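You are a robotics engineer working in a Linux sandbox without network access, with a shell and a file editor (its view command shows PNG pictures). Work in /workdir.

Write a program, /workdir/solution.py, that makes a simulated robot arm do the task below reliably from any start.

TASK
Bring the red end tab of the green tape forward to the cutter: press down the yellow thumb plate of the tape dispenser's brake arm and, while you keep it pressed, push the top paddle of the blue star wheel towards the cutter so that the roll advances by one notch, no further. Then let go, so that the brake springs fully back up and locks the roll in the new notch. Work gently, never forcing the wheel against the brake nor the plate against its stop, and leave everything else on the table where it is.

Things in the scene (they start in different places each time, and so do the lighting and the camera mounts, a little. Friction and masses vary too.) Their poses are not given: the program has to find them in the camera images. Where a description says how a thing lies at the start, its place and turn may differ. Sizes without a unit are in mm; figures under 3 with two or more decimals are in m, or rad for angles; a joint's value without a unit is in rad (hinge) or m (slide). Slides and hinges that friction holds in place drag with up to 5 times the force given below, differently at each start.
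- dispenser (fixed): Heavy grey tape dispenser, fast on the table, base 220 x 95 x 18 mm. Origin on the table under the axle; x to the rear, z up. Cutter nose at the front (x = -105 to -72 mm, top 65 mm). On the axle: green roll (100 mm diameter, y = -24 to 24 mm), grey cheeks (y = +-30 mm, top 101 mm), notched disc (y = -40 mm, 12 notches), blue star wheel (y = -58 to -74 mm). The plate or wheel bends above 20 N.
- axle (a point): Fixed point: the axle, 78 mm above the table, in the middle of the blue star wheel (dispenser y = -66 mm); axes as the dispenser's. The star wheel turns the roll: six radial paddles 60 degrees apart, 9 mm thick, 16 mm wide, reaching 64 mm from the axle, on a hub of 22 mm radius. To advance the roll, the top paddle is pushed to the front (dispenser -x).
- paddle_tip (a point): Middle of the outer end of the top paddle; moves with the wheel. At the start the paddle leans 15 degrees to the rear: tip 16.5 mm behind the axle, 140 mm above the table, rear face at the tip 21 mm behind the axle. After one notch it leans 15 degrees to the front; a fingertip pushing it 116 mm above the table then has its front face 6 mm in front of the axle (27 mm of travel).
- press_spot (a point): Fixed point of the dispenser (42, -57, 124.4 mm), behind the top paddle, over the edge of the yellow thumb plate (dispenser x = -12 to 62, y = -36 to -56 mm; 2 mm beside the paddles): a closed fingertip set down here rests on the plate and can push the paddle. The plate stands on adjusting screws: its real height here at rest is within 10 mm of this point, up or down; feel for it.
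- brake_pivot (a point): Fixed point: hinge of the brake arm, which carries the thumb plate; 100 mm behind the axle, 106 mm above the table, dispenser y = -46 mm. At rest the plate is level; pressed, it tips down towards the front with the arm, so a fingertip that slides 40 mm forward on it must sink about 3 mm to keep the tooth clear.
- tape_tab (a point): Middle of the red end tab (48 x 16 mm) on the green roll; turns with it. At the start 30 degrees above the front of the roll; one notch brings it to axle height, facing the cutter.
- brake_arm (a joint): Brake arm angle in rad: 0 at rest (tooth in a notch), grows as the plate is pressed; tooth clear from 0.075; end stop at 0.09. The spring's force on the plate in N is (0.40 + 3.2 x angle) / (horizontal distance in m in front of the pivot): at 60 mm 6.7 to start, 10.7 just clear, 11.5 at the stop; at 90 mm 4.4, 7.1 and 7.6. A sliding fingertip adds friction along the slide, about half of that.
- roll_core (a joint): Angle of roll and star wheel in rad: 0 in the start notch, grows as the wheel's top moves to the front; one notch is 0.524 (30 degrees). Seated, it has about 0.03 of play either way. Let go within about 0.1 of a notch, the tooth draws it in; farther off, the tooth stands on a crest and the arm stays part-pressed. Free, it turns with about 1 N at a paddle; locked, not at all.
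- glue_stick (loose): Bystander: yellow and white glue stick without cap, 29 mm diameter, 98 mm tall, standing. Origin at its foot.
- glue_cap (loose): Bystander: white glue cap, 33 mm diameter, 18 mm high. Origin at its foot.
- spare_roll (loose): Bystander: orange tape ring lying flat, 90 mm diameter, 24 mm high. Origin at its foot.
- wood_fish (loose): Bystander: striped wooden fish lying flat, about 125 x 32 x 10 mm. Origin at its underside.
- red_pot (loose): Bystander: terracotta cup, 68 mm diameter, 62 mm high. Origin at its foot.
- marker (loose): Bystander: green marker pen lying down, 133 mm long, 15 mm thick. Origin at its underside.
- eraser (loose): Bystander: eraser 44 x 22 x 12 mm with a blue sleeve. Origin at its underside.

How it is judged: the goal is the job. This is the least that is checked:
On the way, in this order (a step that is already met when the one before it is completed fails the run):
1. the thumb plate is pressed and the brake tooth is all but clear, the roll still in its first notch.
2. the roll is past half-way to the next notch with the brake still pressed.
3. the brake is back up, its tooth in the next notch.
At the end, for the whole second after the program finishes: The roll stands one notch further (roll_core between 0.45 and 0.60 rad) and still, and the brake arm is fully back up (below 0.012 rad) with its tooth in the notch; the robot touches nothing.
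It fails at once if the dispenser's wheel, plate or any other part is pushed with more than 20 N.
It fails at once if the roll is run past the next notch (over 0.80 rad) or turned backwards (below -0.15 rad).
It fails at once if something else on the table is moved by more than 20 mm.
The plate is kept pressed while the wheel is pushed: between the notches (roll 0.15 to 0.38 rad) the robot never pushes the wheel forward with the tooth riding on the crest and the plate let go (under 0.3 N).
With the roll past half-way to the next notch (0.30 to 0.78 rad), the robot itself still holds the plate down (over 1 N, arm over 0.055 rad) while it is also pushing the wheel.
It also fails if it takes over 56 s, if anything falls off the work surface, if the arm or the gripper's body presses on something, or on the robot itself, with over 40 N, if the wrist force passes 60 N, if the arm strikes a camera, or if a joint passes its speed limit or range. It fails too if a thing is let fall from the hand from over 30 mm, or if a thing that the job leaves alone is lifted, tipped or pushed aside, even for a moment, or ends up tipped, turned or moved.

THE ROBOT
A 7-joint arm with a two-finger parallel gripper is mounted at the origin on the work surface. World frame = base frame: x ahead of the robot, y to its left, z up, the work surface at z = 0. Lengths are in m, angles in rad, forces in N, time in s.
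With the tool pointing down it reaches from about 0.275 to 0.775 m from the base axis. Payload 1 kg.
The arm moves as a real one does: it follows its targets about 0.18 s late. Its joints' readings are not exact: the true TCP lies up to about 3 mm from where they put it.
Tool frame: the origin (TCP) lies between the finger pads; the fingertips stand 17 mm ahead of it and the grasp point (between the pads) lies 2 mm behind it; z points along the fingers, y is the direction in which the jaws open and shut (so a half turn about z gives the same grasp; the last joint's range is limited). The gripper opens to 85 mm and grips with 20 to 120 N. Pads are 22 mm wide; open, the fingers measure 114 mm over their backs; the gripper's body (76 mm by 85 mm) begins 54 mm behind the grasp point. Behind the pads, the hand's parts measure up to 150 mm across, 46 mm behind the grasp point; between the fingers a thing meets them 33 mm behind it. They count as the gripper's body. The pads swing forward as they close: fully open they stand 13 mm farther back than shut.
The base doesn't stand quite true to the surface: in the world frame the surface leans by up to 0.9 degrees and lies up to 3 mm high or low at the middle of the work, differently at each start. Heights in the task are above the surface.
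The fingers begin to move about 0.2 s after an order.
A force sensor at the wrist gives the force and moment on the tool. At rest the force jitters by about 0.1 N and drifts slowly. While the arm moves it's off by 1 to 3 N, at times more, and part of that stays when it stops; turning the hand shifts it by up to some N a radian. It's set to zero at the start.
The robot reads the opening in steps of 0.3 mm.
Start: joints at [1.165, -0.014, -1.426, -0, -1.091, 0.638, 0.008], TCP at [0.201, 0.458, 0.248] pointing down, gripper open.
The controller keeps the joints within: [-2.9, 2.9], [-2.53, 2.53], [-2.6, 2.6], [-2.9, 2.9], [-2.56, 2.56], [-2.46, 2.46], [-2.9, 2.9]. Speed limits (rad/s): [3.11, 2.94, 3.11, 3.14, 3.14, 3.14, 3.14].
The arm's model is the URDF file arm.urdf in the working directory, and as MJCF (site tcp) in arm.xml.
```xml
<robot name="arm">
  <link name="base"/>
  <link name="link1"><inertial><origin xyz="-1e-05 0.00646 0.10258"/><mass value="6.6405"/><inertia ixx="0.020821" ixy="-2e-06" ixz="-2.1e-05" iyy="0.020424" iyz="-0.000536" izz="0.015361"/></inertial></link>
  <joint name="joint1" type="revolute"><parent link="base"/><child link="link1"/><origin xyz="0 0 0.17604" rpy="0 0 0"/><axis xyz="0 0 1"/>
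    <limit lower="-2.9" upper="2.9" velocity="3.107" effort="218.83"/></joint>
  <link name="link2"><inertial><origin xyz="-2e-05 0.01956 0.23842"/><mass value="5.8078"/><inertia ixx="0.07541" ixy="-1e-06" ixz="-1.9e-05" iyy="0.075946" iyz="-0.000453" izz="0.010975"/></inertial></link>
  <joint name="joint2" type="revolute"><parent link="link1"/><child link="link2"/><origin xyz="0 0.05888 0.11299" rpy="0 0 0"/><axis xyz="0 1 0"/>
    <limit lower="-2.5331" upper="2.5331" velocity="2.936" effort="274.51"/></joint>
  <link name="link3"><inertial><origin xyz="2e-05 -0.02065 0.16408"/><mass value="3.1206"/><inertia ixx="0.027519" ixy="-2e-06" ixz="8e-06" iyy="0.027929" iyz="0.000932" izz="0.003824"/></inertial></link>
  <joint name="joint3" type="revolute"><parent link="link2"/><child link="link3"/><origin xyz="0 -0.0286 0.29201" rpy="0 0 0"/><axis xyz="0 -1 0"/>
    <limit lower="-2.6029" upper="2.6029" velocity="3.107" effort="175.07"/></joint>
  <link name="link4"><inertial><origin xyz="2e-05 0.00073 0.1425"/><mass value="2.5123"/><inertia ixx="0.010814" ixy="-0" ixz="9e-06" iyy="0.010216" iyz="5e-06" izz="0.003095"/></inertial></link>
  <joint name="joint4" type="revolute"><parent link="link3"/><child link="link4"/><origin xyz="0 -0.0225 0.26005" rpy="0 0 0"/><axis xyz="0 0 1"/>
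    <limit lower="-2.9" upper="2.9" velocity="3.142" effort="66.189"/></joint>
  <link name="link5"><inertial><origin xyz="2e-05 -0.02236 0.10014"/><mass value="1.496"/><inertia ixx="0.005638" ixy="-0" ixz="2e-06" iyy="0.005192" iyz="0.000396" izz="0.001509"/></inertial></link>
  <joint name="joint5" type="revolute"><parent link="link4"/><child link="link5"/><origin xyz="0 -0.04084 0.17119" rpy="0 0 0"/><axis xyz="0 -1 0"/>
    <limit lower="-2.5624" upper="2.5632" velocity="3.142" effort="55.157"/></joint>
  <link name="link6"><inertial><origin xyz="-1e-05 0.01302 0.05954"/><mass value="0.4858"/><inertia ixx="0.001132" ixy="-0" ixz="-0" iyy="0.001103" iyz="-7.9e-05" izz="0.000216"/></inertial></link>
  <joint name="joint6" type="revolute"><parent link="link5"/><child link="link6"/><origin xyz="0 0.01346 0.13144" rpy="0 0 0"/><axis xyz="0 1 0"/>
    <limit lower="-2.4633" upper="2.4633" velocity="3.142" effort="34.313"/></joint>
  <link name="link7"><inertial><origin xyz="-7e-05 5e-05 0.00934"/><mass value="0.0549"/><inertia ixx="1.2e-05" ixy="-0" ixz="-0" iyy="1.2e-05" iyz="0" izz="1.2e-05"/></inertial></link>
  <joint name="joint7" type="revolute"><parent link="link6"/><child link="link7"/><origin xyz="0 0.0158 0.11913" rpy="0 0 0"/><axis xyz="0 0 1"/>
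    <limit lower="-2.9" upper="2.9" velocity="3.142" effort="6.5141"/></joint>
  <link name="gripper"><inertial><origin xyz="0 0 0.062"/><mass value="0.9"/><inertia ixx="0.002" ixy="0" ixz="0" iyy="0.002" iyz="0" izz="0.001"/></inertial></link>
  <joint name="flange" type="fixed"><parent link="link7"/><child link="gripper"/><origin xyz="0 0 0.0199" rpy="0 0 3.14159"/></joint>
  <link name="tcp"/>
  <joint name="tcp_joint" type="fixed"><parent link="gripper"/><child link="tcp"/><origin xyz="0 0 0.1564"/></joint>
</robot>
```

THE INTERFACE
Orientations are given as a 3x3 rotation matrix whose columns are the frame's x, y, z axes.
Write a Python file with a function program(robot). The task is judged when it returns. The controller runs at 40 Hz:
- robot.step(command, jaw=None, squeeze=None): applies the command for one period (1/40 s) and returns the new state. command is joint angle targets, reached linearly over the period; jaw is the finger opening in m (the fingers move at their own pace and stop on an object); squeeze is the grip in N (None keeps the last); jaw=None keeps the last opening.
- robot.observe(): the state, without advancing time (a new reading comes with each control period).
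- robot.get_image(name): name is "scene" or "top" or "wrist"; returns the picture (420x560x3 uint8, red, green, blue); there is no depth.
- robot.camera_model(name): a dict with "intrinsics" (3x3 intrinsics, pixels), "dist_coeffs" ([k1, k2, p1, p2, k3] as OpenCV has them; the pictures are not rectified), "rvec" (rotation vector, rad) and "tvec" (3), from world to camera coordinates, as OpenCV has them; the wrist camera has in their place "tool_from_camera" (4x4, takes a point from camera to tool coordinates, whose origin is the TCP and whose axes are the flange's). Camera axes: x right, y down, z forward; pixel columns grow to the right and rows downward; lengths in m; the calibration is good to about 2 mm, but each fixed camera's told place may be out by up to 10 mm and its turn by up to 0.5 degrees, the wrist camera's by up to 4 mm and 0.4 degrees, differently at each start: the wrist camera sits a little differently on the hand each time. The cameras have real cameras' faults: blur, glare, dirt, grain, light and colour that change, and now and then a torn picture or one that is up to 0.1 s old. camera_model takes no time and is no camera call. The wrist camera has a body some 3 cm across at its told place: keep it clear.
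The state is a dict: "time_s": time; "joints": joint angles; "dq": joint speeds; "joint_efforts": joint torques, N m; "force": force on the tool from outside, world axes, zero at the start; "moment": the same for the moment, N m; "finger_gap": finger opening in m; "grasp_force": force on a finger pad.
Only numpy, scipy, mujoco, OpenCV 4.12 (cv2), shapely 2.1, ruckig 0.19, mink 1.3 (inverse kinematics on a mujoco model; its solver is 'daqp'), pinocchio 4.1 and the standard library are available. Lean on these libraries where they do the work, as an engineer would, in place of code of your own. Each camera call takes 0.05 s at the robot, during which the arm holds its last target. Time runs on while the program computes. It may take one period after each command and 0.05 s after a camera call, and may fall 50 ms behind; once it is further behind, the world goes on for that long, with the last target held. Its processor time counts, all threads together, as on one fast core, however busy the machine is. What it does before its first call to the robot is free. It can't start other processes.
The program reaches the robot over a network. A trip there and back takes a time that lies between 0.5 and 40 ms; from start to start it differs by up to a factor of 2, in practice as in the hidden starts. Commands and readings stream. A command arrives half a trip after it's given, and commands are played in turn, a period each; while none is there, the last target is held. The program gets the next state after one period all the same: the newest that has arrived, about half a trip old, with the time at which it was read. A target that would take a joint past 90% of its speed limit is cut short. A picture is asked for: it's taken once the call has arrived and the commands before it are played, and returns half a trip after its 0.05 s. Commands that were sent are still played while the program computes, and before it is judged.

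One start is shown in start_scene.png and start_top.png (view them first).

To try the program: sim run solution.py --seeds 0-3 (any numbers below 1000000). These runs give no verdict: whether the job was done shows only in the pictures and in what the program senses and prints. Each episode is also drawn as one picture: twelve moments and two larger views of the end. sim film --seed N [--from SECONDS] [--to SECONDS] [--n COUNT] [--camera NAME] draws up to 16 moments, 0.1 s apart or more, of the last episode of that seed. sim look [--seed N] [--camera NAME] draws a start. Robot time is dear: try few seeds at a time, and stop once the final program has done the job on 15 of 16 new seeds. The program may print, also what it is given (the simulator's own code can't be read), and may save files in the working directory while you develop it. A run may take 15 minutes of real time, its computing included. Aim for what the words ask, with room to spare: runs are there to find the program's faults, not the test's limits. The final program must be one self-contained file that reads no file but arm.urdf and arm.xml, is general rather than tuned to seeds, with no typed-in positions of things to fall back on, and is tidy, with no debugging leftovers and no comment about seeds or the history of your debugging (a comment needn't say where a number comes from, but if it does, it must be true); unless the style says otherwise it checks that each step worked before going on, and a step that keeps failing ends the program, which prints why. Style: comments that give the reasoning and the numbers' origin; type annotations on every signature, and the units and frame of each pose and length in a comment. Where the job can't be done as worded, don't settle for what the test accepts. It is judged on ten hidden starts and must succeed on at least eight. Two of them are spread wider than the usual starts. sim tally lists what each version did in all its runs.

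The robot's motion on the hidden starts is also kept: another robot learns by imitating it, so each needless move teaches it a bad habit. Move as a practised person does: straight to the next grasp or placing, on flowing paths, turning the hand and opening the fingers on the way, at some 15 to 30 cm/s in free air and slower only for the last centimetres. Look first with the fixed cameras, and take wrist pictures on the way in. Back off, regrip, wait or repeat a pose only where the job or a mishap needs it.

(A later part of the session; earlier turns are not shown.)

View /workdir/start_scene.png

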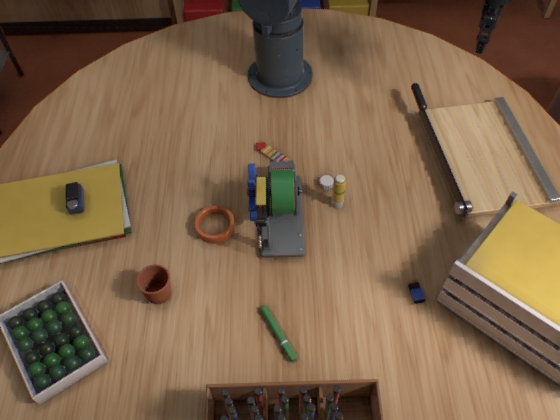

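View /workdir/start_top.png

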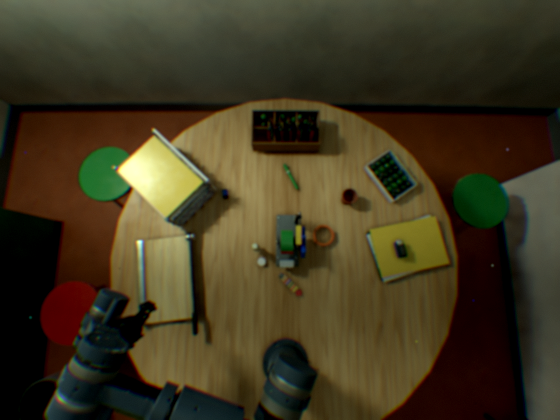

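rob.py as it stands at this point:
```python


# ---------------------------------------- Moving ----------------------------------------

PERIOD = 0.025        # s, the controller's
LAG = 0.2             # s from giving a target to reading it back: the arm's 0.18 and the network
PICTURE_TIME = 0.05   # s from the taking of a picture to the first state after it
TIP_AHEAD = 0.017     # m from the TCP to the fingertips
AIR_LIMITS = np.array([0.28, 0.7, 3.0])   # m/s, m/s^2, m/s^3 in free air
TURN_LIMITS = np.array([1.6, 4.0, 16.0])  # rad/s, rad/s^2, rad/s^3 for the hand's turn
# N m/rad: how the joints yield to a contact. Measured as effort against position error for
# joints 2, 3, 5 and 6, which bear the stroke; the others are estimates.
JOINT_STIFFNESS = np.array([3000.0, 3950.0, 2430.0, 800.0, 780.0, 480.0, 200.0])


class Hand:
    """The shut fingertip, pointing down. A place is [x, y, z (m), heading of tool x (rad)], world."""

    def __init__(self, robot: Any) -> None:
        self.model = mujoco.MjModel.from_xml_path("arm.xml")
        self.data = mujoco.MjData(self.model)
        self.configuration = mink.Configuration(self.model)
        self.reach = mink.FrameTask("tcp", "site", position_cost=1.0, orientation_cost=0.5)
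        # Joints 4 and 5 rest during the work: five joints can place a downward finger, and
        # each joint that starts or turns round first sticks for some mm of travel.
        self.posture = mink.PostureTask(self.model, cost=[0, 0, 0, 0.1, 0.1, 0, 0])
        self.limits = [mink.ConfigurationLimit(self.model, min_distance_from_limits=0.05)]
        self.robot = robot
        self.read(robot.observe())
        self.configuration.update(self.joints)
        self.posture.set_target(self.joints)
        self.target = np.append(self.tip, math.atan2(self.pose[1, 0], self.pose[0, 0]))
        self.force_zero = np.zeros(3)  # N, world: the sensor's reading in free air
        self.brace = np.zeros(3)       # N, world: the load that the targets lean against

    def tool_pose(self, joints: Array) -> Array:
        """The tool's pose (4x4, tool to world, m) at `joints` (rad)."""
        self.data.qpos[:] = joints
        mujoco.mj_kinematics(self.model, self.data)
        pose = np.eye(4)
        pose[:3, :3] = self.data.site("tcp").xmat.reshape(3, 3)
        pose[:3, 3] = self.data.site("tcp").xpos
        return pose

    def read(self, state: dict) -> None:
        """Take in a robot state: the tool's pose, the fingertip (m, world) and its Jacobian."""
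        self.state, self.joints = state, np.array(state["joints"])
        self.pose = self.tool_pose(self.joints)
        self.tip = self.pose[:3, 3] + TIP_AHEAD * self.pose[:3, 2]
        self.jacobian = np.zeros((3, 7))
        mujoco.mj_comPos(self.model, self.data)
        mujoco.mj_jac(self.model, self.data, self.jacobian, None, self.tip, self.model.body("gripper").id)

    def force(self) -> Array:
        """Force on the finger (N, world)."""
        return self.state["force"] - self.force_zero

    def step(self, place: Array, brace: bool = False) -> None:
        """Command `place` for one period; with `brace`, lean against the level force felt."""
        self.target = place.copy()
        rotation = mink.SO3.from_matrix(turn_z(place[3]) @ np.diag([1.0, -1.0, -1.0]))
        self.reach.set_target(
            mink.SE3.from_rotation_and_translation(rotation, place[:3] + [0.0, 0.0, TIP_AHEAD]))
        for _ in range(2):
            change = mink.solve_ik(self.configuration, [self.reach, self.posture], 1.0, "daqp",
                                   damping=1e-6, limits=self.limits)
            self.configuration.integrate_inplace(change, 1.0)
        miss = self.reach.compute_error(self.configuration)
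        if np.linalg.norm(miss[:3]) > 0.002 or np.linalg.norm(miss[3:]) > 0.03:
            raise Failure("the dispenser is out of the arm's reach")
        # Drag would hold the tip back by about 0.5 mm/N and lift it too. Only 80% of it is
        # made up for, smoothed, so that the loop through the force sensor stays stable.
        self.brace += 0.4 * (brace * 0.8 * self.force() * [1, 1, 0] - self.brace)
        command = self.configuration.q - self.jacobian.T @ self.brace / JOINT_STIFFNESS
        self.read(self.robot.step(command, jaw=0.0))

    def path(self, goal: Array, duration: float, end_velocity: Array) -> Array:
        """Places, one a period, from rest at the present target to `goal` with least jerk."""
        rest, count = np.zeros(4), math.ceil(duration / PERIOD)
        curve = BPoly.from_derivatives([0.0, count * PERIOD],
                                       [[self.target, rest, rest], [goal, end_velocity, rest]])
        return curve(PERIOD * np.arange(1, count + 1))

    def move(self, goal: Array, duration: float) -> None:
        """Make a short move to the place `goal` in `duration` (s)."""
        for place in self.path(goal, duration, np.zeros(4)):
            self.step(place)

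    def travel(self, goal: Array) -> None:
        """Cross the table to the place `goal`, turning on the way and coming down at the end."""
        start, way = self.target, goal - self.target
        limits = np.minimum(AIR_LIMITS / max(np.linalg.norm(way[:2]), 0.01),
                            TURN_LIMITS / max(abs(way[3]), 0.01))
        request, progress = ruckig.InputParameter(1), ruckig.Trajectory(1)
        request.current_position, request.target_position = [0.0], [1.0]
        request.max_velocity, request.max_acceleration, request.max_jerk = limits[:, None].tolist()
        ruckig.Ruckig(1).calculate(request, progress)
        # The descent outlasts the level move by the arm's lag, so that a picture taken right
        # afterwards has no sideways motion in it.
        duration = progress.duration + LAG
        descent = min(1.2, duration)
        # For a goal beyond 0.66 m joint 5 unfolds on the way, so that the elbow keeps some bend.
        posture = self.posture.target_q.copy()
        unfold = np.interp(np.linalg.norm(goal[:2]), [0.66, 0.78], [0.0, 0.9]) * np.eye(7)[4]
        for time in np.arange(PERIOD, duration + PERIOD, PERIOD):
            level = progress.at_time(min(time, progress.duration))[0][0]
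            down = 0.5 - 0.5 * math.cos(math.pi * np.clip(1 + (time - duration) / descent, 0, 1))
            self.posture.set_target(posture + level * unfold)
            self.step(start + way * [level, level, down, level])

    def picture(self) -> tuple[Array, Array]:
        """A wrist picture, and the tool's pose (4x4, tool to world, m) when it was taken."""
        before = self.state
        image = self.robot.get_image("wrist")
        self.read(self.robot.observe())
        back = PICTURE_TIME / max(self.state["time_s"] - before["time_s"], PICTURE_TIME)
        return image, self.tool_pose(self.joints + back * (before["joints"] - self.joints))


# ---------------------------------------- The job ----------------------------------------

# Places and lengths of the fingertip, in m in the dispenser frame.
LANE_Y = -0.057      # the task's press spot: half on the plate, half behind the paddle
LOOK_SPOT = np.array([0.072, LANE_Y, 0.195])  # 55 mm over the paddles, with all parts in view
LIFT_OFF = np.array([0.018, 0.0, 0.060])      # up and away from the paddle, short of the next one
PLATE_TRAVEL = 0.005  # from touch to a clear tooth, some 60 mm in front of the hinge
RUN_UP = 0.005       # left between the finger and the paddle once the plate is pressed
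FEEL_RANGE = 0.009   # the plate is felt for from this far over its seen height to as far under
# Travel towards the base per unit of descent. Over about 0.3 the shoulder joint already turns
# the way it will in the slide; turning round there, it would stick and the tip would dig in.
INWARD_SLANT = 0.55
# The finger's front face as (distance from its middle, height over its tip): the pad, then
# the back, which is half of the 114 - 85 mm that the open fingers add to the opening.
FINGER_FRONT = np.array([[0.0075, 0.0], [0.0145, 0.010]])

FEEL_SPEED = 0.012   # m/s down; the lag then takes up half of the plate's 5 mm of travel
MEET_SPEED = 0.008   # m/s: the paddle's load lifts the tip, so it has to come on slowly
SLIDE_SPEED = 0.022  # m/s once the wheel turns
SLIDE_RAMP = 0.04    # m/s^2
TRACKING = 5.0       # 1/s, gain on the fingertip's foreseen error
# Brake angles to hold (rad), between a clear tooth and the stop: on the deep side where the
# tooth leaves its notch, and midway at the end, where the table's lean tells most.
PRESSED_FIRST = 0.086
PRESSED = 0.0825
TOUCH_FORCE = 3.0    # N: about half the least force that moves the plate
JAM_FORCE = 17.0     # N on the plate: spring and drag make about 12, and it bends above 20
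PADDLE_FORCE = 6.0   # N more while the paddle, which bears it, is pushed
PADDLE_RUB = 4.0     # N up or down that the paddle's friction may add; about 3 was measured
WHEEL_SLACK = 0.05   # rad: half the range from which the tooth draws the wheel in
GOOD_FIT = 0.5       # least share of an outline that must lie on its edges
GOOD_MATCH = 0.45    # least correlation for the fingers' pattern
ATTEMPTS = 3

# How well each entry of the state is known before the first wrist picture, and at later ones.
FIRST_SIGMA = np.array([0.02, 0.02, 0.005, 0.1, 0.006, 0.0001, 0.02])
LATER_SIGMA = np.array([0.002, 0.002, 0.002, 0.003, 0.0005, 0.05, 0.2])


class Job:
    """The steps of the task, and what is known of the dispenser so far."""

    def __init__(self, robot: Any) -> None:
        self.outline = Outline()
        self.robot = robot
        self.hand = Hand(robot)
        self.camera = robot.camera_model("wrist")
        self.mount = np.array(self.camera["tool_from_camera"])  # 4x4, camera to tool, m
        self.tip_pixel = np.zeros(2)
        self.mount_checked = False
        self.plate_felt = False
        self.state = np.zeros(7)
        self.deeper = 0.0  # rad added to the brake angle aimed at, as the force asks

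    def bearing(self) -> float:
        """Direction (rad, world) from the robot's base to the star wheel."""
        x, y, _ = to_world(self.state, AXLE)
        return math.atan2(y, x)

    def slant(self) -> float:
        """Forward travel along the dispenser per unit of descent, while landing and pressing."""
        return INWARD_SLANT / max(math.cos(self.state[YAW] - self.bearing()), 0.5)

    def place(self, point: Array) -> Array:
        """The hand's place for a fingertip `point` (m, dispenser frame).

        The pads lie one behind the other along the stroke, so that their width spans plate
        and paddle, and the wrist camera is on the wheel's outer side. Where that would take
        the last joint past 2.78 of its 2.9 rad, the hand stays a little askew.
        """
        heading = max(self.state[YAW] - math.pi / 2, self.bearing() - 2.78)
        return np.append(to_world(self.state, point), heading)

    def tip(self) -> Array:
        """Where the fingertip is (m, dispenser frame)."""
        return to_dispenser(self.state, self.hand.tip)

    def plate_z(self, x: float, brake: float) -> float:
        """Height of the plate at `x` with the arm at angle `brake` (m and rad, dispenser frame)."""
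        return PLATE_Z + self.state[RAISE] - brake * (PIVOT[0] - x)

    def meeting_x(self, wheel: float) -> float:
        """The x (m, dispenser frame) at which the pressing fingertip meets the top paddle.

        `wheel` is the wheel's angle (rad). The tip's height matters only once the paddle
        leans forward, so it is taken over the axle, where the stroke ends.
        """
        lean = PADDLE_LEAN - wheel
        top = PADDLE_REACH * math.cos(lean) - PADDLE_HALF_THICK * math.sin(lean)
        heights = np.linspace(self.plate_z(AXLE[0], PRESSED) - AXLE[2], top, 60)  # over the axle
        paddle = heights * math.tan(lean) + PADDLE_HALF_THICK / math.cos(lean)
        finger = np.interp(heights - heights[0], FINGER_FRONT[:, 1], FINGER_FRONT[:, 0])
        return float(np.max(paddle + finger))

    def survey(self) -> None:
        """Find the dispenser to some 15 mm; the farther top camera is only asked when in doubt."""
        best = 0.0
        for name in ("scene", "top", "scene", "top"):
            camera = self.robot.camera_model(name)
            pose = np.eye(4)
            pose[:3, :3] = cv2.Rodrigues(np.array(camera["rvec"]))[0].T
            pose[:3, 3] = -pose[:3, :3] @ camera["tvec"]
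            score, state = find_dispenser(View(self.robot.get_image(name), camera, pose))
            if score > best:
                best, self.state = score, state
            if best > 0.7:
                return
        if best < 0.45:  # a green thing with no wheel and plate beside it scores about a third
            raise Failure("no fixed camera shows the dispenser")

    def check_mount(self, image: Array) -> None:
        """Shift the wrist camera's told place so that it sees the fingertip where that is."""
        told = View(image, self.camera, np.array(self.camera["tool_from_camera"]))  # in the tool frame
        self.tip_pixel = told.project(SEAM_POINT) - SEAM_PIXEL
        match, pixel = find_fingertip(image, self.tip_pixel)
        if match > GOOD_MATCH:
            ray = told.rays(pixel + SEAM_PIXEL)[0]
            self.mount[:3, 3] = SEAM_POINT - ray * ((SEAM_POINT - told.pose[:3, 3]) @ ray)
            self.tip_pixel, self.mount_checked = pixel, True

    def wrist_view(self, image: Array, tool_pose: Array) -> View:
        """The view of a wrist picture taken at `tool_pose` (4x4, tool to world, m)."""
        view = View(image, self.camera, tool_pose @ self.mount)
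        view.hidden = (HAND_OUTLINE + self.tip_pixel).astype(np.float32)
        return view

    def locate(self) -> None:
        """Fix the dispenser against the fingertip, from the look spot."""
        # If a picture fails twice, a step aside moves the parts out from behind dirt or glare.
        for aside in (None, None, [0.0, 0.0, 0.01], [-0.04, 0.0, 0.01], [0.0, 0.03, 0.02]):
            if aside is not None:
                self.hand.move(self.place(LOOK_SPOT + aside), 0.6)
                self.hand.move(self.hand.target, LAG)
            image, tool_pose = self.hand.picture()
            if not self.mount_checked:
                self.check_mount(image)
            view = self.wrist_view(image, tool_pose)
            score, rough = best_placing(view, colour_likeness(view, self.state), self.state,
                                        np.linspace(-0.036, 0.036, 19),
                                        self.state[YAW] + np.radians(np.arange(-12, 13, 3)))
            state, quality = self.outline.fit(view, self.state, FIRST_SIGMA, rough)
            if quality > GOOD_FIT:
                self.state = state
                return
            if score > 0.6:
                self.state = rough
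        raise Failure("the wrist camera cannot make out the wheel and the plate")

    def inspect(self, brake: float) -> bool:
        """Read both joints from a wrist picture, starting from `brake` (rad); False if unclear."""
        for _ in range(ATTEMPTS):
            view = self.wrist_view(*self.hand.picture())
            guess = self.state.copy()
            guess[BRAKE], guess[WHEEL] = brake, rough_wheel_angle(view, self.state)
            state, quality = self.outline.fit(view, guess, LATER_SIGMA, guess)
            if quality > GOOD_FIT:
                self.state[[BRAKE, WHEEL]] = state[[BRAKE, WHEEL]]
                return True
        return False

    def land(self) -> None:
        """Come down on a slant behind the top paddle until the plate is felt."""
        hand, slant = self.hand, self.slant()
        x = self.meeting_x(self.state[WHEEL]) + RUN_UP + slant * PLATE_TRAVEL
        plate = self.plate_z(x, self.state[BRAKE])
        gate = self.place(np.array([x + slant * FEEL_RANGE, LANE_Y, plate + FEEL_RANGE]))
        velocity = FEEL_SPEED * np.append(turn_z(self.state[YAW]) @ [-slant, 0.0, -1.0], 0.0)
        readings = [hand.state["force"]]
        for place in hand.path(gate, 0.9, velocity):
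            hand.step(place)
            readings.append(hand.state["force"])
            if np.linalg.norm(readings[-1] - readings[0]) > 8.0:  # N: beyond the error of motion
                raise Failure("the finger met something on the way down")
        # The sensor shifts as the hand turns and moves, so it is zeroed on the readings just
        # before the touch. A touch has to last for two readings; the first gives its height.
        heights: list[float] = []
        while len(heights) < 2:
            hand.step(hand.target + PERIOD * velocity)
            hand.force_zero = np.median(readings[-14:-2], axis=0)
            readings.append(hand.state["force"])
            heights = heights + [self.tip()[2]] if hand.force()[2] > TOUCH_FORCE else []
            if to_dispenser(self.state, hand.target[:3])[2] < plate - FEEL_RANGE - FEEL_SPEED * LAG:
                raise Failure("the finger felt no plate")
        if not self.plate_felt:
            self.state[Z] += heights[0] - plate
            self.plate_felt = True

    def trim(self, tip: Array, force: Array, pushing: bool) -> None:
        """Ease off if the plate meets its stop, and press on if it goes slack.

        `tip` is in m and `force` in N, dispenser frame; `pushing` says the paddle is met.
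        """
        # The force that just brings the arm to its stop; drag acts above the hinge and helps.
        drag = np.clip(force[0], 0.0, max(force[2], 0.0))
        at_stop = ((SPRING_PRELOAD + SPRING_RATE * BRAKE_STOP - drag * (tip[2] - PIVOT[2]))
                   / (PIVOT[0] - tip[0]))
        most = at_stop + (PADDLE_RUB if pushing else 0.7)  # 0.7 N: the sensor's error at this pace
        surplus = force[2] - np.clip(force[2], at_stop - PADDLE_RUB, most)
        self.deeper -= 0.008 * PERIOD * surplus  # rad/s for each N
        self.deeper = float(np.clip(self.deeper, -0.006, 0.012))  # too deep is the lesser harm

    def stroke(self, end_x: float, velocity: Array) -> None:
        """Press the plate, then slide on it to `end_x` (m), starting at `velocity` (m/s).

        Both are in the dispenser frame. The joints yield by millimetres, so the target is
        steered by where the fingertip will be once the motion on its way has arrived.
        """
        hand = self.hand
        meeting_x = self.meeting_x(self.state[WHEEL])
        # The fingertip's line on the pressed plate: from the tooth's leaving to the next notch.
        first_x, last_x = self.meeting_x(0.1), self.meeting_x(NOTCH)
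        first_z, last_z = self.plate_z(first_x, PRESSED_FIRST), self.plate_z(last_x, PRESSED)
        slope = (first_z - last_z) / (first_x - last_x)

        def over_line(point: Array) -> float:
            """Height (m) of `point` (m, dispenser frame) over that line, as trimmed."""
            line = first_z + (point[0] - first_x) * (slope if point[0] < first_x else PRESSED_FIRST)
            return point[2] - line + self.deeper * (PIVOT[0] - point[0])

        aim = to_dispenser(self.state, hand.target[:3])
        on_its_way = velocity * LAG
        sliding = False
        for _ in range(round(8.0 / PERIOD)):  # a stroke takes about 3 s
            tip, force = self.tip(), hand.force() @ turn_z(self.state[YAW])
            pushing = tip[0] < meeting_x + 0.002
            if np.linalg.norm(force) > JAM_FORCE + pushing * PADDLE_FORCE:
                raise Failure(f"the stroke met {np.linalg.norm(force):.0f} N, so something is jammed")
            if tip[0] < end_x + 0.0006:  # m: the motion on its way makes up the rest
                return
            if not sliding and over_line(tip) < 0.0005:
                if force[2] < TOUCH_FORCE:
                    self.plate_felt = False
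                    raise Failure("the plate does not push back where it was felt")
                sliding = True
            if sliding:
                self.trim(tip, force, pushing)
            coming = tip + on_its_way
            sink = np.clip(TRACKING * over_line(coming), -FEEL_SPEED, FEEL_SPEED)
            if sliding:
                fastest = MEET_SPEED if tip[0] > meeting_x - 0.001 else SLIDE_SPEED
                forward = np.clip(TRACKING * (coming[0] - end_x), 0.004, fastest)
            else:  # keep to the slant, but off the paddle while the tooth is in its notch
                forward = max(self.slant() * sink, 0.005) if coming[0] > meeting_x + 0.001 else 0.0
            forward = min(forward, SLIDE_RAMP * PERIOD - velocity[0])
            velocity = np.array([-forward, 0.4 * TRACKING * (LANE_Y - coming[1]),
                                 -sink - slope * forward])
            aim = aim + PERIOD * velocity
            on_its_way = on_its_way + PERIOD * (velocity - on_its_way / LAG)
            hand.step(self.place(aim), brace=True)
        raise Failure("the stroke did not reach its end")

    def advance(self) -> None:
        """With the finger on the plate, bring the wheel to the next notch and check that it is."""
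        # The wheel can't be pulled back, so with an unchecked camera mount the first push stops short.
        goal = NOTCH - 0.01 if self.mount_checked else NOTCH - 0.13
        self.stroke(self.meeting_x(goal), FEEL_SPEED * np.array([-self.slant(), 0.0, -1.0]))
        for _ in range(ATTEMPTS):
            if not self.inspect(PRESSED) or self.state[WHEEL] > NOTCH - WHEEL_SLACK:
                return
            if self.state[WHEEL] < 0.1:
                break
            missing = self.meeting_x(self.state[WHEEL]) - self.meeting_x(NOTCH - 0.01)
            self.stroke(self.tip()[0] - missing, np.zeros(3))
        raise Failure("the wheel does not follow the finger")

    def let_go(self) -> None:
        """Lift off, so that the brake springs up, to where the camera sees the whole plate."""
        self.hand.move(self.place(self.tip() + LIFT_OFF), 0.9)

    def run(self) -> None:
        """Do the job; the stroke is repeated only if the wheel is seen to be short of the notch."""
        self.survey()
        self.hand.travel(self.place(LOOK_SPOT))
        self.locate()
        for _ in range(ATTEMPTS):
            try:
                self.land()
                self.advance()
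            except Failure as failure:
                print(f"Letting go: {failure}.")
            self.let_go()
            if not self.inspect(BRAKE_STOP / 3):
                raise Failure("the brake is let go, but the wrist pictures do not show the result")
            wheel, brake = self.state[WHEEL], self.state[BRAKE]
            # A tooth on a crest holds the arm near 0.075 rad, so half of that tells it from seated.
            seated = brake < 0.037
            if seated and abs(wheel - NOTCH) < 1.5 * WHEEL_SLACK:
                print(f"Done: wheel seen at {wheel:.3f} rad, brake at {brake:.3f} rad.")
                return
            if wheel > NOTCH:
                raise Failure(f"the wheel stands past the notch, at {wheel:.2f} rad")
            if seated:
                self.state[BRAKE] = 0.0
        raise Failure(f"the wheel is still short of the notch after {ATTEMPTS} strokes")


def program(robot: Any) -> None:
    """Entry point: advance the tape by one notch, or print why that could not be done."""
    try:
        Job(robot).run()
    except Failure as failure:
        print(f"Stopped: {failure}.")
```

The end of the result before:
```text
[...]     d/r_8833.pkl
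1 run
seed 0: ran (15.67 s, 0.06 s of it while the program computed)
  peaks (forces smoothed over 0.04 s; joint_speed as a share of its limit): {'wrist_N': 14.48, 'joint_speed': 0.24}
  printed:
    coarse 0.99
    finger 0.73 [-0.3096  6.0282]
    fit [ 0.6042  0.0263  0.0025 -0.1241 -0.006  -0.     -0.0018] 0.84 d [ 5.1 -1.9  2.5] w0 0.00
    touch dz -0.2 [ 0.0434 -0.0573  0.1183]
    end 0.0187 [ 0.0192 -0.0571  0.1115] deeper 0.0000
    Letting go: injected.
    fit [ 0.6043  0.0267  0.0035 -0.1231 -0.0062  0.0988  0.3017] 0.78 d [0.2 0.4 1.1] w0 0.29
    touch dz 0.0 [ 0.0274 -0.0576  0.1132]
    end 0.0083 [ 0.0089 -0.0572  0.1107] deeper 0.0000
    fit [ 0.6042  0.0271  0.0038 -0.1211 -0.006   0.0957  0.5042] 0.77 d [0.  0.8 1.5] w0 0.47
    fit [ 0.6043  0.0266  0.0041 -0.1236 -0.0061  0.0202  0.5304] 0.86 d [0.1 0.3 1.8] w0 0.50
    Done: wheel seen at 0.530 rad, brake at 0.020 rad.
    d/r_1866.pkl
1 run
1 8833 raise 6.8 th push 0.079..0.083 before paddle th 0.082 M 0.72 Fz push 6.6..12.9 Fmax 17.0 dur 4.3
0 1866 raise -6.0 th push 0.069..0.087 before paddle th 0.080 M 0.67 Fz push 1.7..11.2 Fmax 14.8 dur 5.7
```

```bash
cd /workdir; python3 - <<'E'
s=open('rob.py').read()
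a="""            # A tooth on a crest holds the arm near 0.075 rad, so half of that tells it from seated.
            seated = brake < 0.037
"""
assert a in s
s=s.replace(a,"""            # A tooth on a crest holds the arm near 0.075 rad; pictures give it to about 0.02.
            seated = brake < 0.042
""")
open('rob.py','w').write(s)
E
cat vis.py rob.py > solution.py; python3 -m pyflakes solution.py 2>&1 | head; awk 'length>110' solution.py; cat solution.py | sed -n '1,135p'
```

```bash
cd /workdir; sed -n '/^# -* The job/,$p' solution.py
```

```text
"""Advance the tape dispenser by one notch with one stroke of the shut fingertip.

A fixed camera finds the dispenser roughly and a wrist picture on the way in fixes it against
the fingertip. The finger lands on the edge of the thumb plate, presses it until the tooth is
clear, slides forward on it so that it pushes the top paddle, and lifts off. Wrist pictures
check the wheel before the brake is let go, and wheel and brake afterwards.

Frames: "world" is the robot's base frame; "dispenser" has its origin on the table under the
axle, x to the rear and z up; "tool" has its origin at the TCP and z along the fingers.
"""
import math
from typing import Any

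import cv2
import mink
import mujoco
import numpy as np
import ruckig
from scipy import ndimage
from scipy.interpolate import BPoly

Array = np.ndarray
cv2.setNumThreads(1)  # processor time counts for all threads together

# ---- The dispenser, from the task's description (m and rad, dispenser frame) ----
AXLE = np.array([0.0, -0.066, 0.078])      # middle of the star wheel
PADDLE_REACH = 0.064
PADDLE_HALF_THICK = 0.0045
PADDLE_HALF_WIDE = 0.008
PADDLE_LEAN = math.radians(15)             # top paddle's lean to the rear at the start
PADDLE_ROUNDING = 0.002                    # radius of the paddles' edges, judged from wrist pictures
HUB_RADIUS = 0.022
ROLL_RADIUS = 0.050
ROLL_HALF_WIDE = 0.024
PLATE_X = (-0.012, 0.062)
PLATE_Y = (-0.056, -0.036)
PLATE_Z = 0.1244                           # nominal top of the plate at rest
PLATE_THICK = 0.003                        # judged from wrist pictures
PIVOT = np.array([0.100, -0.046, 0.106])   # hinge of the brake arm
NOTCH = math.radians(30)
SPRING_PRELOAD = 0.40                      # N m on the brake arm at rest
SPRING_RATE = 3.2                          # N m/rad
BRAKE_STOP = 0.09                          # the tooth is clear from 0.075

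# The estimated state of the dispenser is a vector with these entries: its origin (m, world),
# its turn about the vertical (rad), the plate's height over nominal (m), the two joints (rad).
X, Y, Z, YAW, RAISE, BRAKE, WHEEL = range(7)
BLUE, YELLOW, GREEN = range(3)


class Failure(Exception):
    """A step did not work and cannot be put right; the message says why."""


def turn_z(angle: float) -> Array:
    """Rotation matrix for `angle` (rad) about z."""
    c, s = math.cos(angle), math.sin(angle)
    return np.array([[c, -s, 0.0], [s, c, 0.0], [0.0, 0.0, 1.0]])


def tip_forward(angle: float) -> Array:
    """Rotation about the dispenser's -y (rad): both joints grow in this sense."""
    c, s = math.cos(angle), math.sin(angle)
    return np.array([[c, 0.0, -s], [0.0, 1.0, 0.0], [s, 0.0, c]])


def to_world(state: Array, points: Array) -> Array:
    """Points (m) from the dispenser frame to the world frame."""
    return points @ turn_z(state[YAW]).T + state[:3]


def to_dispenser(state: Array, points: Array) -> Array:
    """Points (m) from the world frame to the dispenser frame."""
    return (points - state[:3]) @ turn_z(state[YAW])


# ---------------------------------------- Seeing ----------------------------------------

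class View:
    """An RGB picture with the model and the pose (4x4, camera to world, m) of its camera."""

    def __init__(self, image: Array, camera: dict, pose: Array) -> None:
        self.image, self.pose = image, pose
        self.intrinsics = np.asarray(camera["intrinsics"], float)
        self.distortion = np.asarray(camera["dist_coeffs"], float)
        self.hidden: Array | None = None  # outline (pixels) of what the hand covers
        # How far each pixel is blue, yellow and green. Differences between channels are blind
        # to white glare and change evenly across a blurred edge, so they are steepest on it.
        red, green, blue = cv2.split(cv2.GaussianBlur(image, (0, 0), 0.7).astype(np.float32))
        self.colours = np.stack([blue - np.maximum(red, green), np.minimum(red, green) - blue,
                                 green - np.maximum(red, blue)])
        self.brightness = np.maximum(np.maximum(red, green), blue)
        self.purity = self.colours / (self.brightness + 15.0)  # 15 levels: quiets grain in the dark

    def project(self, points: Array) -> Array:
        """Pixels of world points (m) of any leading shape."""
        local = (points - self.pose[:3, 3]) @ self.pose[:3, :3]
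        flat = local[..., :2] / local[..., 2:]
        r2 = (flat ** 2).sum(-1, keepdims=True)
        flat = flat * (1 + r2 * (self.distortion[0] + r2 * self.distortion[1]))  # radial only
        return flat * np.diag(self.intrinsics)[:2] + self.intrinsics[:2, 2]

    def rays(self, pixels: Array) -> Array:
        """Unit directions (world) of the lines of sight through N x 2 pixels."""
        flat = cv2.undistortPoints(pixels.reshape(-1, 1, 2).astype(float),
                                   self.intrinsics, self.distortion)[:, 0]
        rays = np.column_stack([flat, np.ones(len(flat))]) @ self.pose[:3, :3].T
        return rays / np.linalg.norm(rays, axis=1, keepdims=True)


def marker_points(wheel: float) -> list[Array]:
    """Points (m, dispenser frame) on the blue, yellow and green parts at a `wheel` angle (rad)."""
    def on_wheel(angle: float, radius: float, y: float) -> list[float]:
        return [radius * math.sin(angle), y, AXLE[2] + radius * math.cos(angle)]

    return [np.array([on_wheel(PADDLE_LEAN - wheel + 2 * NOTCH * k, r, AXLE[1])
                      for k in (range(-2, 2) if wheel < NOTCH / 2 else range(-1, 3))
                      for r in (0.035, 0.058)]),
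            np.array([[x, np.mean(PLATE_Y), PLATE_Z]
                      for x in np.linspace(PLATE_X[0] + 0.003, PLATE_X[1] - 0.003, 7)]),
            np.array([on_wheel(a, ROLL_RADIUS, y)
                      for a in np.radians([-35, 0, 35, 70]) for y in (-0.018, 0.018)])]


def colour_likeness(view: View, state: Array) -> Array:
    """Soft masks (3 x H x W, 0 to 1) of blue, yellow and green for a dispenser near `state`."""
    middle = state[:3] + [0.0, 0.0, AXLE[2]]
    scale = view.intrinsics[0, 0] / np.linalg.norm(middle - view.pose[:3, 3])  # pixels per m
    near = cv2.circle(np.zeros(view.image.shape[:2], np.uint8),
                      view.project(middle).astype(int).tolist(), int(0.11 * scale), 1, -1) > 0
    masks = np.zeros_like(view.purity)
    if near.any():
        # Wood is yellowish too, so yellow has to stand out from the usual colour around it.
        floors = (0.05, float(np.median(view.purity[YELLOW][near][::5])) + 0.03, 0.05)
        for colour, (purity, floor) in enumerate(zip(view.purity, floors)):
```

```text
# ---------------------------------------- The job ----------------------------------------

# Places and lengths of the fingertip, in m in the dispenser frame.
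LANE_Y = -0.057      # the task's press spot: half on the plate, half behind the paddle
LOOK_SPOT = np.array([0.072, LANE_Y, 0.195])  # 55 mm over the paddles, with all parts in view
LIFT_OFF = np.array([0.018, 0.0, 0.060])      # up and away from the paddle, short of the next one
PLATE_TRAVEL = 0.005  # from touch to a clear tooth, some 60 mm in front of the hinge
RUN_UP = 0.005       # left between the finger and the paddle once the plate is pressed
FEEL_RANGE = 0.009   # the plate is felt for from this far over its seen height to as far under
# Travel towards the base per unit of descent. Over about 0.3 the shoulder joint already turns
# the way it will in the slide; turning round there, it would stick and the tip would dig in.
INWARD_SLANT = 0.55
# The finger's front face as (distance from its middle, height over its tip): the pad, then
# the back, which is half of the 114 - 85 mm that the open fingers add to the opening.
FINGER_FRONT = np.array([[0.0075, 0.0], [0.0145, 0.010]])

FEEL_SPEED = 0.012   # m/s down; the lag then takes up half of the plate's 5 mm of travel
MEET_SPEED = 0.008   # m/s: the paddle's load lifts the tip, so it has to come on slowly
SLIDE_SPEED = 0.022  # m/s once the wheel turns
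SLIDE_RAMP = 0.04    # m/s^2
TRACKING = 5.0       # 1/s, gain on the fingertip's foreseen error
# Brake angles to hold (rad), between a clear tooth and the stop: on the deep side where the
# tooth leaves its notch, and midway at the end, where the table's lean tells most.
PRESSED_FIRST = 0.086
PRESSED = 0.0825
TOUCH_FORCE = 3.0    # N: about half the least force that moves the plate
JAM_FORCE = 17.0     # N on the plate: spring and drag make about 12, and it bends above 20
PADDLE_FORCE = 6.0   # N more while the paddle, which bears it, is pushed
PADDLE_RUB = 4.0     # N up or down that the paddle's friction may add; about 3 was measured
WHEEL_SLACK = 0.05   # rad: half the range from which the tooth draws the wheel in
GOOD_FIT = 0.5       # least share of an outline that must lie on its edges
GOOD_MATCH = 0.45    # least correlation for the fingers' pattern
ATTEMPTS = 3

# How well each entry of the state is known before the first wrist picture, and at later ones.
FIRST_SIGMA = np.array([0.02, 0.02, 0.005, 0.1, 0.006, 0.0001, 0.02])
LATER_SIGMA = np.array([0.002, 0.002, 0.002, 0.003, 0.0005, 0.05, 0.2])


class Job:
    """The steps of the task, and what is known of the dispenser so far."""

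    def __init__(self, robot: Any) -> None:
        self.outline = Outline()
        self.robot = robot
        self.hand = Hand(robot)
        self.camera = robot.camera_model("wrist")
        self.mount = np.array(self.camera["tool_from_camera"])  # 4x4, camera to tool, m
        self.tip_pixel = np.zeros(2)
        self.mount_checked = False
        self.plate_felt = False
        self.state = np.zeros(7)
        self.deeper = 0.0  # rad added to the brake angle aimed at, as the force asks

    def bearing(self) -> float:
        """Direction (rad, world) from the robot's base to the star wheel."""
        x, y, _ = to_world(self.state, AXLE)
        return math.atan2(y, x)

    def slant(self) -> float:
        """Forward travel along the dispenser per unit of descent, while landing and pressing."""
        return INWARD_SLANT / max(math.cos(self.state[YAW] - self.bearing()), 0.5)

    def place(self, point: Array) -> Array:
        """The hand's place for a fingertip `point` (m, dispenser frame).

        The pads lie one behind the other along the stroke, so that their width spans plate
        and paddle, and the wrist camera is on the wheel's outer side. Where that would take
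        the last joint past 2.78 of its 2.9 rad, the hand stays a little askew.
        """
        heading = max(self.state[YAW] - math.pi / 2, self.bearing() - 2.78)
        return np.append(to_world(self.state, point), heading)

    def tip(self) -> Array:
        """Where the fingertip is (m, dispenser frame)."""
        return to_dispenser(self.state, self.hand.tip)

    def plate_z(self, x: float, brake: float) -> float:
        """Height of the plate at `x` with the arm at angle `brake` (m and rad, dispenser frame)."""
        return PLATE_Z + self.state[RAISE] - brake * (PIVOT[0] - x)

    def meeting_x(self, wheel: float) -> float:
        """The x (m, dispenser frame) at which the pressing fingertip meets the top paddle.

        `wheel` is the wheel's angle (rad). The tip's height matters only once the paddle
        leans forward, so it is taken over the axle, where the stroke ends.
        """
        lean = PADDLE_LEAN - wheel
        top = PADDLE_REACH * math.cos(lean) - PADDLE_HALF_THICK * math.sin(lean)
        heights = np.linspace(self.plate_z(AXLE[0], PRESSED) - AXLE[2], top, 60)  # over the axle
        paddle = heights * math.tan(lean) + PADDLE_HALF_THICK / math.cos(lean)
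        finger = np.interp(heights - heights[0], FINGER_FRONT[:, 1], FINGER_FRONT[:, 0])
        return float(np.max(paddle + finger))

    def survey(self) -> None:
        """Find the dispenser to some 15 mm; the farther top camera is only asked when in doubt."""
        best = 0.0
        for name in ("scene", "top", "scene", "top"):
            camera = self.robot.camera_model(name)
            pose = np.eye(4)
            pose[:3, :3] = cv2.Rodrigues(np.array(camera["rvec"]))[0].T
            pose[:3, 3] = -pose[:3, :3] @ camera["tvec"]
            score, state = find_dispenser(View(self.robot.get_image(name), camera, pose))
            if score > best:
                best, self.state = score, state
            if best > 0.7:
                return
        if best < 0.45:  # a green thing with no wheel and plate beside it scores about a third
            raise Failure("no fixed camera shows the dispenser")

    def check_mount(self, image: Array) -> None:
        """Shift the wrist camera's told place so that it sees the fingertip where that is."""
        told = View(image, self.camera, np.array(self.camera["tool_from_camera"]))  # in the tool frame
        self.tip_pixel = told.project(SEAM_POINT) - SEAM_PIXEL
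        match, pixel = find_fingertip(image, self.tip_pixel)
        if match > GOOD_MATCH:
            ray = told.rays(pixel + SEAM_PIXEL)[0]
            self.mount[:3, 3] = SEAM_POINT - ray * ((SEAM_POINT - told.pose[:3, 3]) @ ray)
            self.tip_pixel, self.mount_checked = pixel, True

    def wrist_view(self, image: Array, tool_pose: Array) -> View:
        """The view of a wrist picture taken at `tool_pose` (4x4, tool to world, m)."""
        view = View(image, self.camera, tool_pose @ self.mount)
        view.hidden = (HAND_OUTLINE + self.tip_pixel).astype(np.float32)
        return view

    def locate(self) -> None:
        """Fix the dispenser against the fingertip, from the look spot."""
        # If a picture fails twice, a step aside moves the parts out from behind dirt or glare.
        for aside in (None, None, [0.0, 0.0, 0.01], [-0.04, 0.0, 0.01], [0.0, 0.03, 0.02]):
            if aside is not None:
                self.hand.move(self.place(LOOK_SPOT + aside), 0.6)
                self.hand.move(self.hand.target, LAG)
            image, tool_pose = self.hand.picture()
            if not self.mount_checked:
                self.check_mount(image)
            view = self.wrist_view(image, tool_pose)
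            score, rough = best_placing(view, colour_likeness(view, self.state), self.state,
                                        np.linspace(-0.036, 0.036, 19),
                                        self.state[YAW] + np.radians(np.arange(-12, 13, 3)))
            state, quality = self.outline.fit(view, self.state, FIRST_SIGMA, rough)
            if quality > GOOD_FIT:
                self.state = state
                return
            if score > 0.6:
                self.state = rough
        raise Failure("the wrist camera cannot make out the wheel and the plate")

    def inspect(self, brake: float) -> bool:
        """Read both joints from a wrist picture, starting from `brake` (rad); False if unclear."""
        for _ in range(ATTEMPTS):
            view = self.wrist_view(*self.hand.picture())
            guess = self.state.copy()
            guess[BRAKE], guess[WHEEL] = brake, rough_wheel_angle(view, self.state)
            state, quality = self.outline.fit(view, guess, LATER_SIGMA, guess)
            if quality > GOOD_FIT:
                self.state[[BRAKE, WHEEL]] = state[[BRAKE, WHEEL]]
                return True
        return False

    def land(self) -> None:
        """Come down on a slant behind the top paddle until the plate is felt."""
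        hand, slant = self.hand, self.slant()
        x = self.meeting_x(self.state[WHEEL]) + RUN_UP + slant * PLATE_TRAVEL
        plate = self.plate_z(x, self.state[BRAKE])
        gate = self.place(np.array([x + slant * FEEL_RANGE, LANE_Y, plate + FEEL_RANGE]))
        velocity = FEEL_SPEED * np.append(turn_z(self.state[YAW]) @ [-slant, 0.0, -1.0], 0.0)
        readings = [hand.state["force"]]
        for place in hand.path(gate, 0.9, velocity):
            hand.step(place)
            readings.append(hand.state["force"])
            if np.linalg.norm(readings[-1] - readings[0]) > 8.0:  # N: beyond the error of motion
                raise Failure("the finger met something on the way down")
        # The sensor shifts as the hand turns and moves, so it is zeroed on the readings just
        # before the touch. A touch has to last for two readings; the first gives its height.
        heights: list[float] = []
        while len(heights) < 2:
            hand.step(hand.target + PERIOD * velocity)
            hand.force_zero = np.median(readings[-14:-2], axis=0)
            readings.append(hand.state["force"])
            heights = heights + [self.tip()[2]] if hand.force()[2] > TOUCH_FORCE else []
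            if to_dispenser(self.state, hand.target[:3])[2] < plate - FEEL_RANGE - FEEL_SPEED * LAG:
                raise Failure("the finger felt no plate")
        if not self.plate_felt:
            self.state[Z] += heights[0] - plate
            self.plate_felt = True

    def trim(self, tip: Array, force: Array, pushing: bool) -> None:
        """Ease off if the plate meets its stop, and press on if it goes slack.

        `tip` is in m and `force` in N, dispenser frame; `pushing` says the paddle is met.
        """
        # The force that just brings the arm to its stop; drag acts above the hinge and helps.
        drag = np.clip(force[0], 0.0, max(force[2], 0.0))
        at_stop = ((SPRING_PRELOAD + SPRING_RATE * BRAKE_STOP - drag * (tip[2] - PIVOT[2]))
                   / (PIVOT[0] - tip[0]))
        most = at_stop + (PADDLE_RUB if pushing else 0.7)  # 0.7 N: the sensor's error at this pace
        surplus = force[2] - np.clip(force[2], at_stop - PADDLE_RUB, most)
        self.deeper -= 0.008 * PERIOD * surplus  # rad/s for each N
        self.deeper = float(np.clip(self.deeper, -0.006, 0.012))  # too deep is the lesser harm

    def stroke(self, end_x: float, velocity: Array) -> None:
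        """Press the plate, then slide on it to `end_x` (m), starting at `velocity` (m/s).

        Both are in the dispenser frame. The joints yield by millimetres, so the target is
        steered by where the fingertip will be once the motion on its way has arrived.
        """
        hand = self.hand
        meeting_x = self.meeting_x(self.state[WHEEL])
        # The fingertip's line on the pressed plate: from the tooth's leaving to the next notch.
        first_x, last_x = self.meeting_x(0.1), self.meeting_x(NOTCH)
        first_z, last_z = self.plate_z(first_x, PRESSED_FIRST), self.plate_z(last_x, PRESSED)
        slope = (first_z - last_z) / (first_x - last_x)

        def over_line(point: Array) -> float:
            """Height (m) of `point` (m, dispenser frame) over that line, as trimmed."""
            line = first_z + (point[0] - first_x) * (slope if point[0] < first_x else PRESSED_FIRST)
            return point[2] - line + self.deeper * (PIVOT[0] - point[0])

        aim = to_dispenser(self.state, hand.target[:3])
        on_its_way = velocity * LAG
        sliding = False
        for _ in range(round(8.0 / PERIOD)):  # a stroke takes about 3 s
            tip, force = self.tip(), hand.force() @ turn_z(self.state[YAW])
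            pushing = tip[0] < meeting_x + 0.002
            if np.linalg.norm(force) > JAM_FORCE + pushing * PADDLE_FORCE:
                raise Failure(f"the stroke met {np.linalg.norm(force):.0f} N, so something is jammed")
            if tip[0] < end_x + 0.0006:  # m: the motion on its way makes up the rest
                return
            if not sliding and over_line(tip) < 0.0005:
                if force[2] < TOUCH_FORCE:
                    self.plate_felt = False
                    raise Failure("the plate does not push back where it was felt")
                sliding = True
            if sliding:
                self.trim(tip, force, pushing)
            coming = tip + on_its_way
            sink = np.clip(TRACKING * over_line(coming), -FEEL_SPEED, FEEL_SPEED)
            if sliding:
                fastest = MEET_SPEED if tip[0] > meeting_x - 0.001 else SLIDE_SPEED
                forward = np.clip(TRACKING * (coming[0] - end_x), 0.004, fastest)
            else:  # keep to the slant, but off the paddle while the tooth is in its notch
                forward = max(self.slant() * sink, 0.005) if coming[0] > meeting_x + 0.001 else 0.0
            forward = min(forward, SLIDE_RAMP * PERIOD - velocity[0])
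            velocity = np.array([-forward, 0.4 * TRACKING * (LANE_Y - coming[1]),
                                 -sink - slope * forward])
            aim = aim + PERIOD * velocity
            on_its_way = on_its_way + PERIOD * (velocity - on_its_way / LAG)
            hand.step(self.place(aim), brace=True)
        raise Failure("the stroke did not reach its end")

    def advance(self) -> None:
        """With the finger on the plate, bring the wheel to the next notch and check that it is."""
        # The wheel can't be pulled back, so with an unchecked camera mount the first push stops short.
        goal = NOTCH - 0.01 if self.mount_checked else NOTCH - 0.13
        self.stroke(self.meeting_x(goal), FEEL_SPEED * np.array([-self.slant(), 0.0, -1.0]))
        for _ in range(ATTEMPTS):
            if not self.inspect(PRESSED) or self.state[WHEEL] > NOTCH - WHEEL_SLACK:
                return
            if self.state[WHEEL] < 0.1:
                break
            missing = self.meeting_x(self.state[WHEEL]) - self.meeting_x(NOTCH - 0.01)
            self.stroke(self.tip()[0] - missing, np.zeros(3))
        raise Failure("the wheel does not follow the finger")

    def let_go(self) -> None:
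        """Lift off, so that the brake springs up, to where the camera sees the whole plate."""
        self.hand.move(self.place(self.tip() + LIFT_OFF), 0.9)

    def run(self) -> None:
        """Do the job; the stroke is repeated only if the wheel is seen to be short of the notch."""
        self.survey()
        self.hand.travel(self.place(LOOK_SPOT))
        self.locate()
        for _ in range(ATTEMPTS):
            try:
                self.land()
                self.advance()
            except Failure as failure:
                print(f"Letting go: {failure}.")
            self.let_go()
            if not self.inspect(BRAKE_STOP / 3):
                raise Failure("the brake is let go, but the wrist pictures do not show the result")
            wheel, brake = self.state[WHEEL], self.state[BRAKE]
            # A tooth on a crest holds the arm near 0.075 rad; pictures give it to about 0.02.
            seated = brake < 0.042
            if seated and abs(wheel - NOTCH) < 1.5 * WHEEL_SLACK:
                print(f"Done: wheel seen at {wheel:.3f} rad, brake at {brake:.3f} rad.")
                return
            if wheel > NOTCH:
                raise Failure(f"the wheel stands past the notch, at {wheel:.2f} rad")
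            if seated:
                self.state[BRAKE] = 0.0
        raise Failure(f"the wheel is still short of the notch after {ATTEMPTS} strokes")


def program(robot: Any) -> None:
    """Entry point: advance the tape by one notch, or print why that could not be done."""
    try:
        Job(robot).run()
    except Failure as failure:
        print(f"Stopped: {failure}.")
```

```bash
cd /workdir; python3 - <<'E'
s=open('rob.py').read()
def rep(a,b):
    global s
    assert s.count(a)==1,(a,s.count(a)); s=s.replace(a,b)
rep("""            if sliding:
                self.trim(tip, force, pushing)
""","""            self.trim(tip, force, pushing)
""")
rep("""        surplus = force[2] - np.clip(force[2], at_stop - PADDLE_RUB, most)
""","""        least = 0.45 * at_stop  # under the spring's preload, which is 58% of its most
        surplus = force[2] - np.clip(force[2], least, most)
""")
rep("N up or down that the paddle's friction may add","N that the paddle's friction may add upward")
rep("""        self.locate()
""","""        if self.hand.state["finger_gap"] > 0.002:
            raise Failure("the fingers did not shut")
        self.locate()
""")
rep("# a stroke takes about 3 s","# a stroke takes under 4 s")
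rep("""# How well each entry of the state is known before""","""# How well each entry of the state (m, rad) is known before""")
rep(" the first wrist picture, and at later ones."," the first wrist picture, and later.")
rep("""        # If a picture fails twice, a step aside moves the parts out from behind dirt or glare.
""","""        # If two pictures fail, a step aside (m, dispenser frame) may get round dirt or glare.
""")
open('rob.py','w').write(s)
s=open('vis.py').read()
rep('''"""Pixels of world points (m) of any leading shape."""''','''"""Pixels of world points (m) of any leading shape; lighter than cv2.projectPoints."""''')
open('vis.py','w').write(s)
E
cat vis.py rob.py > solution.py; sim run solution.py --seeds 2001-2004
```

```text
seed 2001: ran (11.07 s, 0.46 s of it while the program computed)
  peaks (forces smoothed over 0.04 s; joint_speed as a share of its limit): {'wrist_N': 15.57, 'joint_speed': 0.33}
  printed:
    Done: wheel seen at 0.521 rad, brake at 0.011 rad.
seed 2002: ran (11.22 s, 0.61 s of it while the program computed)
  peaks (forces smoothed over 0.04 s; joint_speed as a share of its limit): {'wrist_N': 17.02, 'joint_speed': 0.34}
  printed:
    Done: wheel seen at 0.523 rad, brake at 0.006 rad.
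seed 2003: ran (11.22 s, 0.44 s of it while the program computed)
  peaks (forces smoothed over 0.04 s; joint_speed as a share of its limit): {'wrist_N': 13.39, 'joint_speed': 0.2}
  printed:
    Done: wheel seen at 0.530 rad, brake at 0.009 rad.
seed 2004: ran (11.08 s, 0.53 s of it while the program computed)
  peaks (forces smoothed over 0.04 s; joint_speed as a share of its limit): {'wrist_N': 14.6, 'joint_speed': 0.27}
  printed:
    Done: wheel seen at 0.519 rad, brake at -0.026 rad.
seed 2001 drawn, picture: /workdir/pics/film_30_2001.png
seed 2002 drawn, picture: /workdir/pics/film_30_2002.png
seed 2003 drawn, picture: /workdir/pics/film_30_2003.png
seed 2004 drawn, picture: /workdir/pics/film_30_2004.png
4 run
```

View /workdir/pics/film_30_2002.png

```bash
cd /workdir; sim film --seed 2002 --from 4.5 --to 10 --n 16 --camera wrist
```

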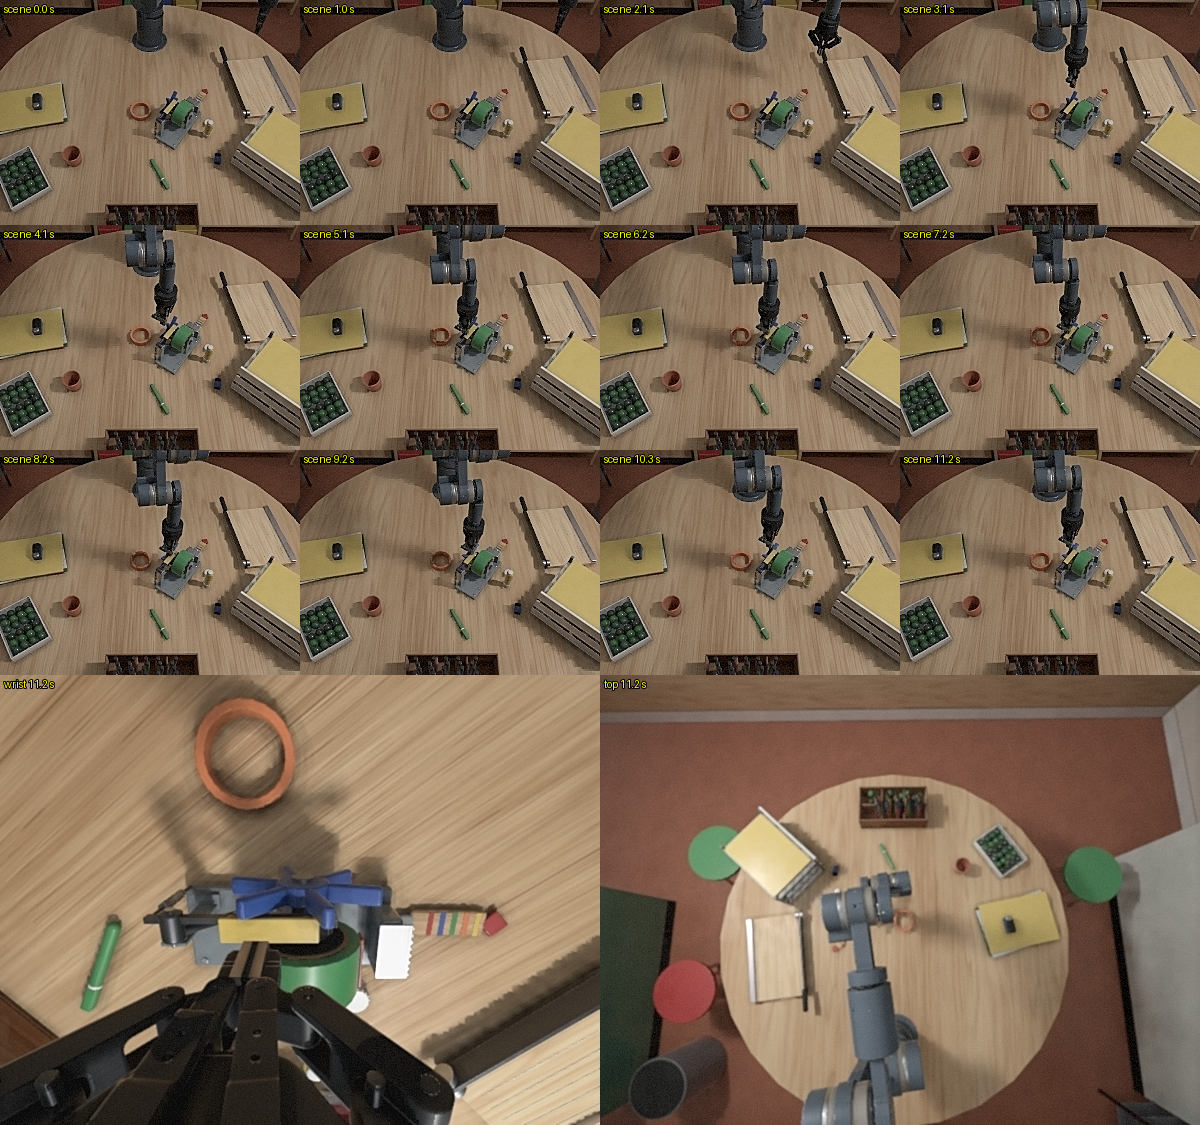

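```text
picture: /workdir/pics/part_0_2002.png
```

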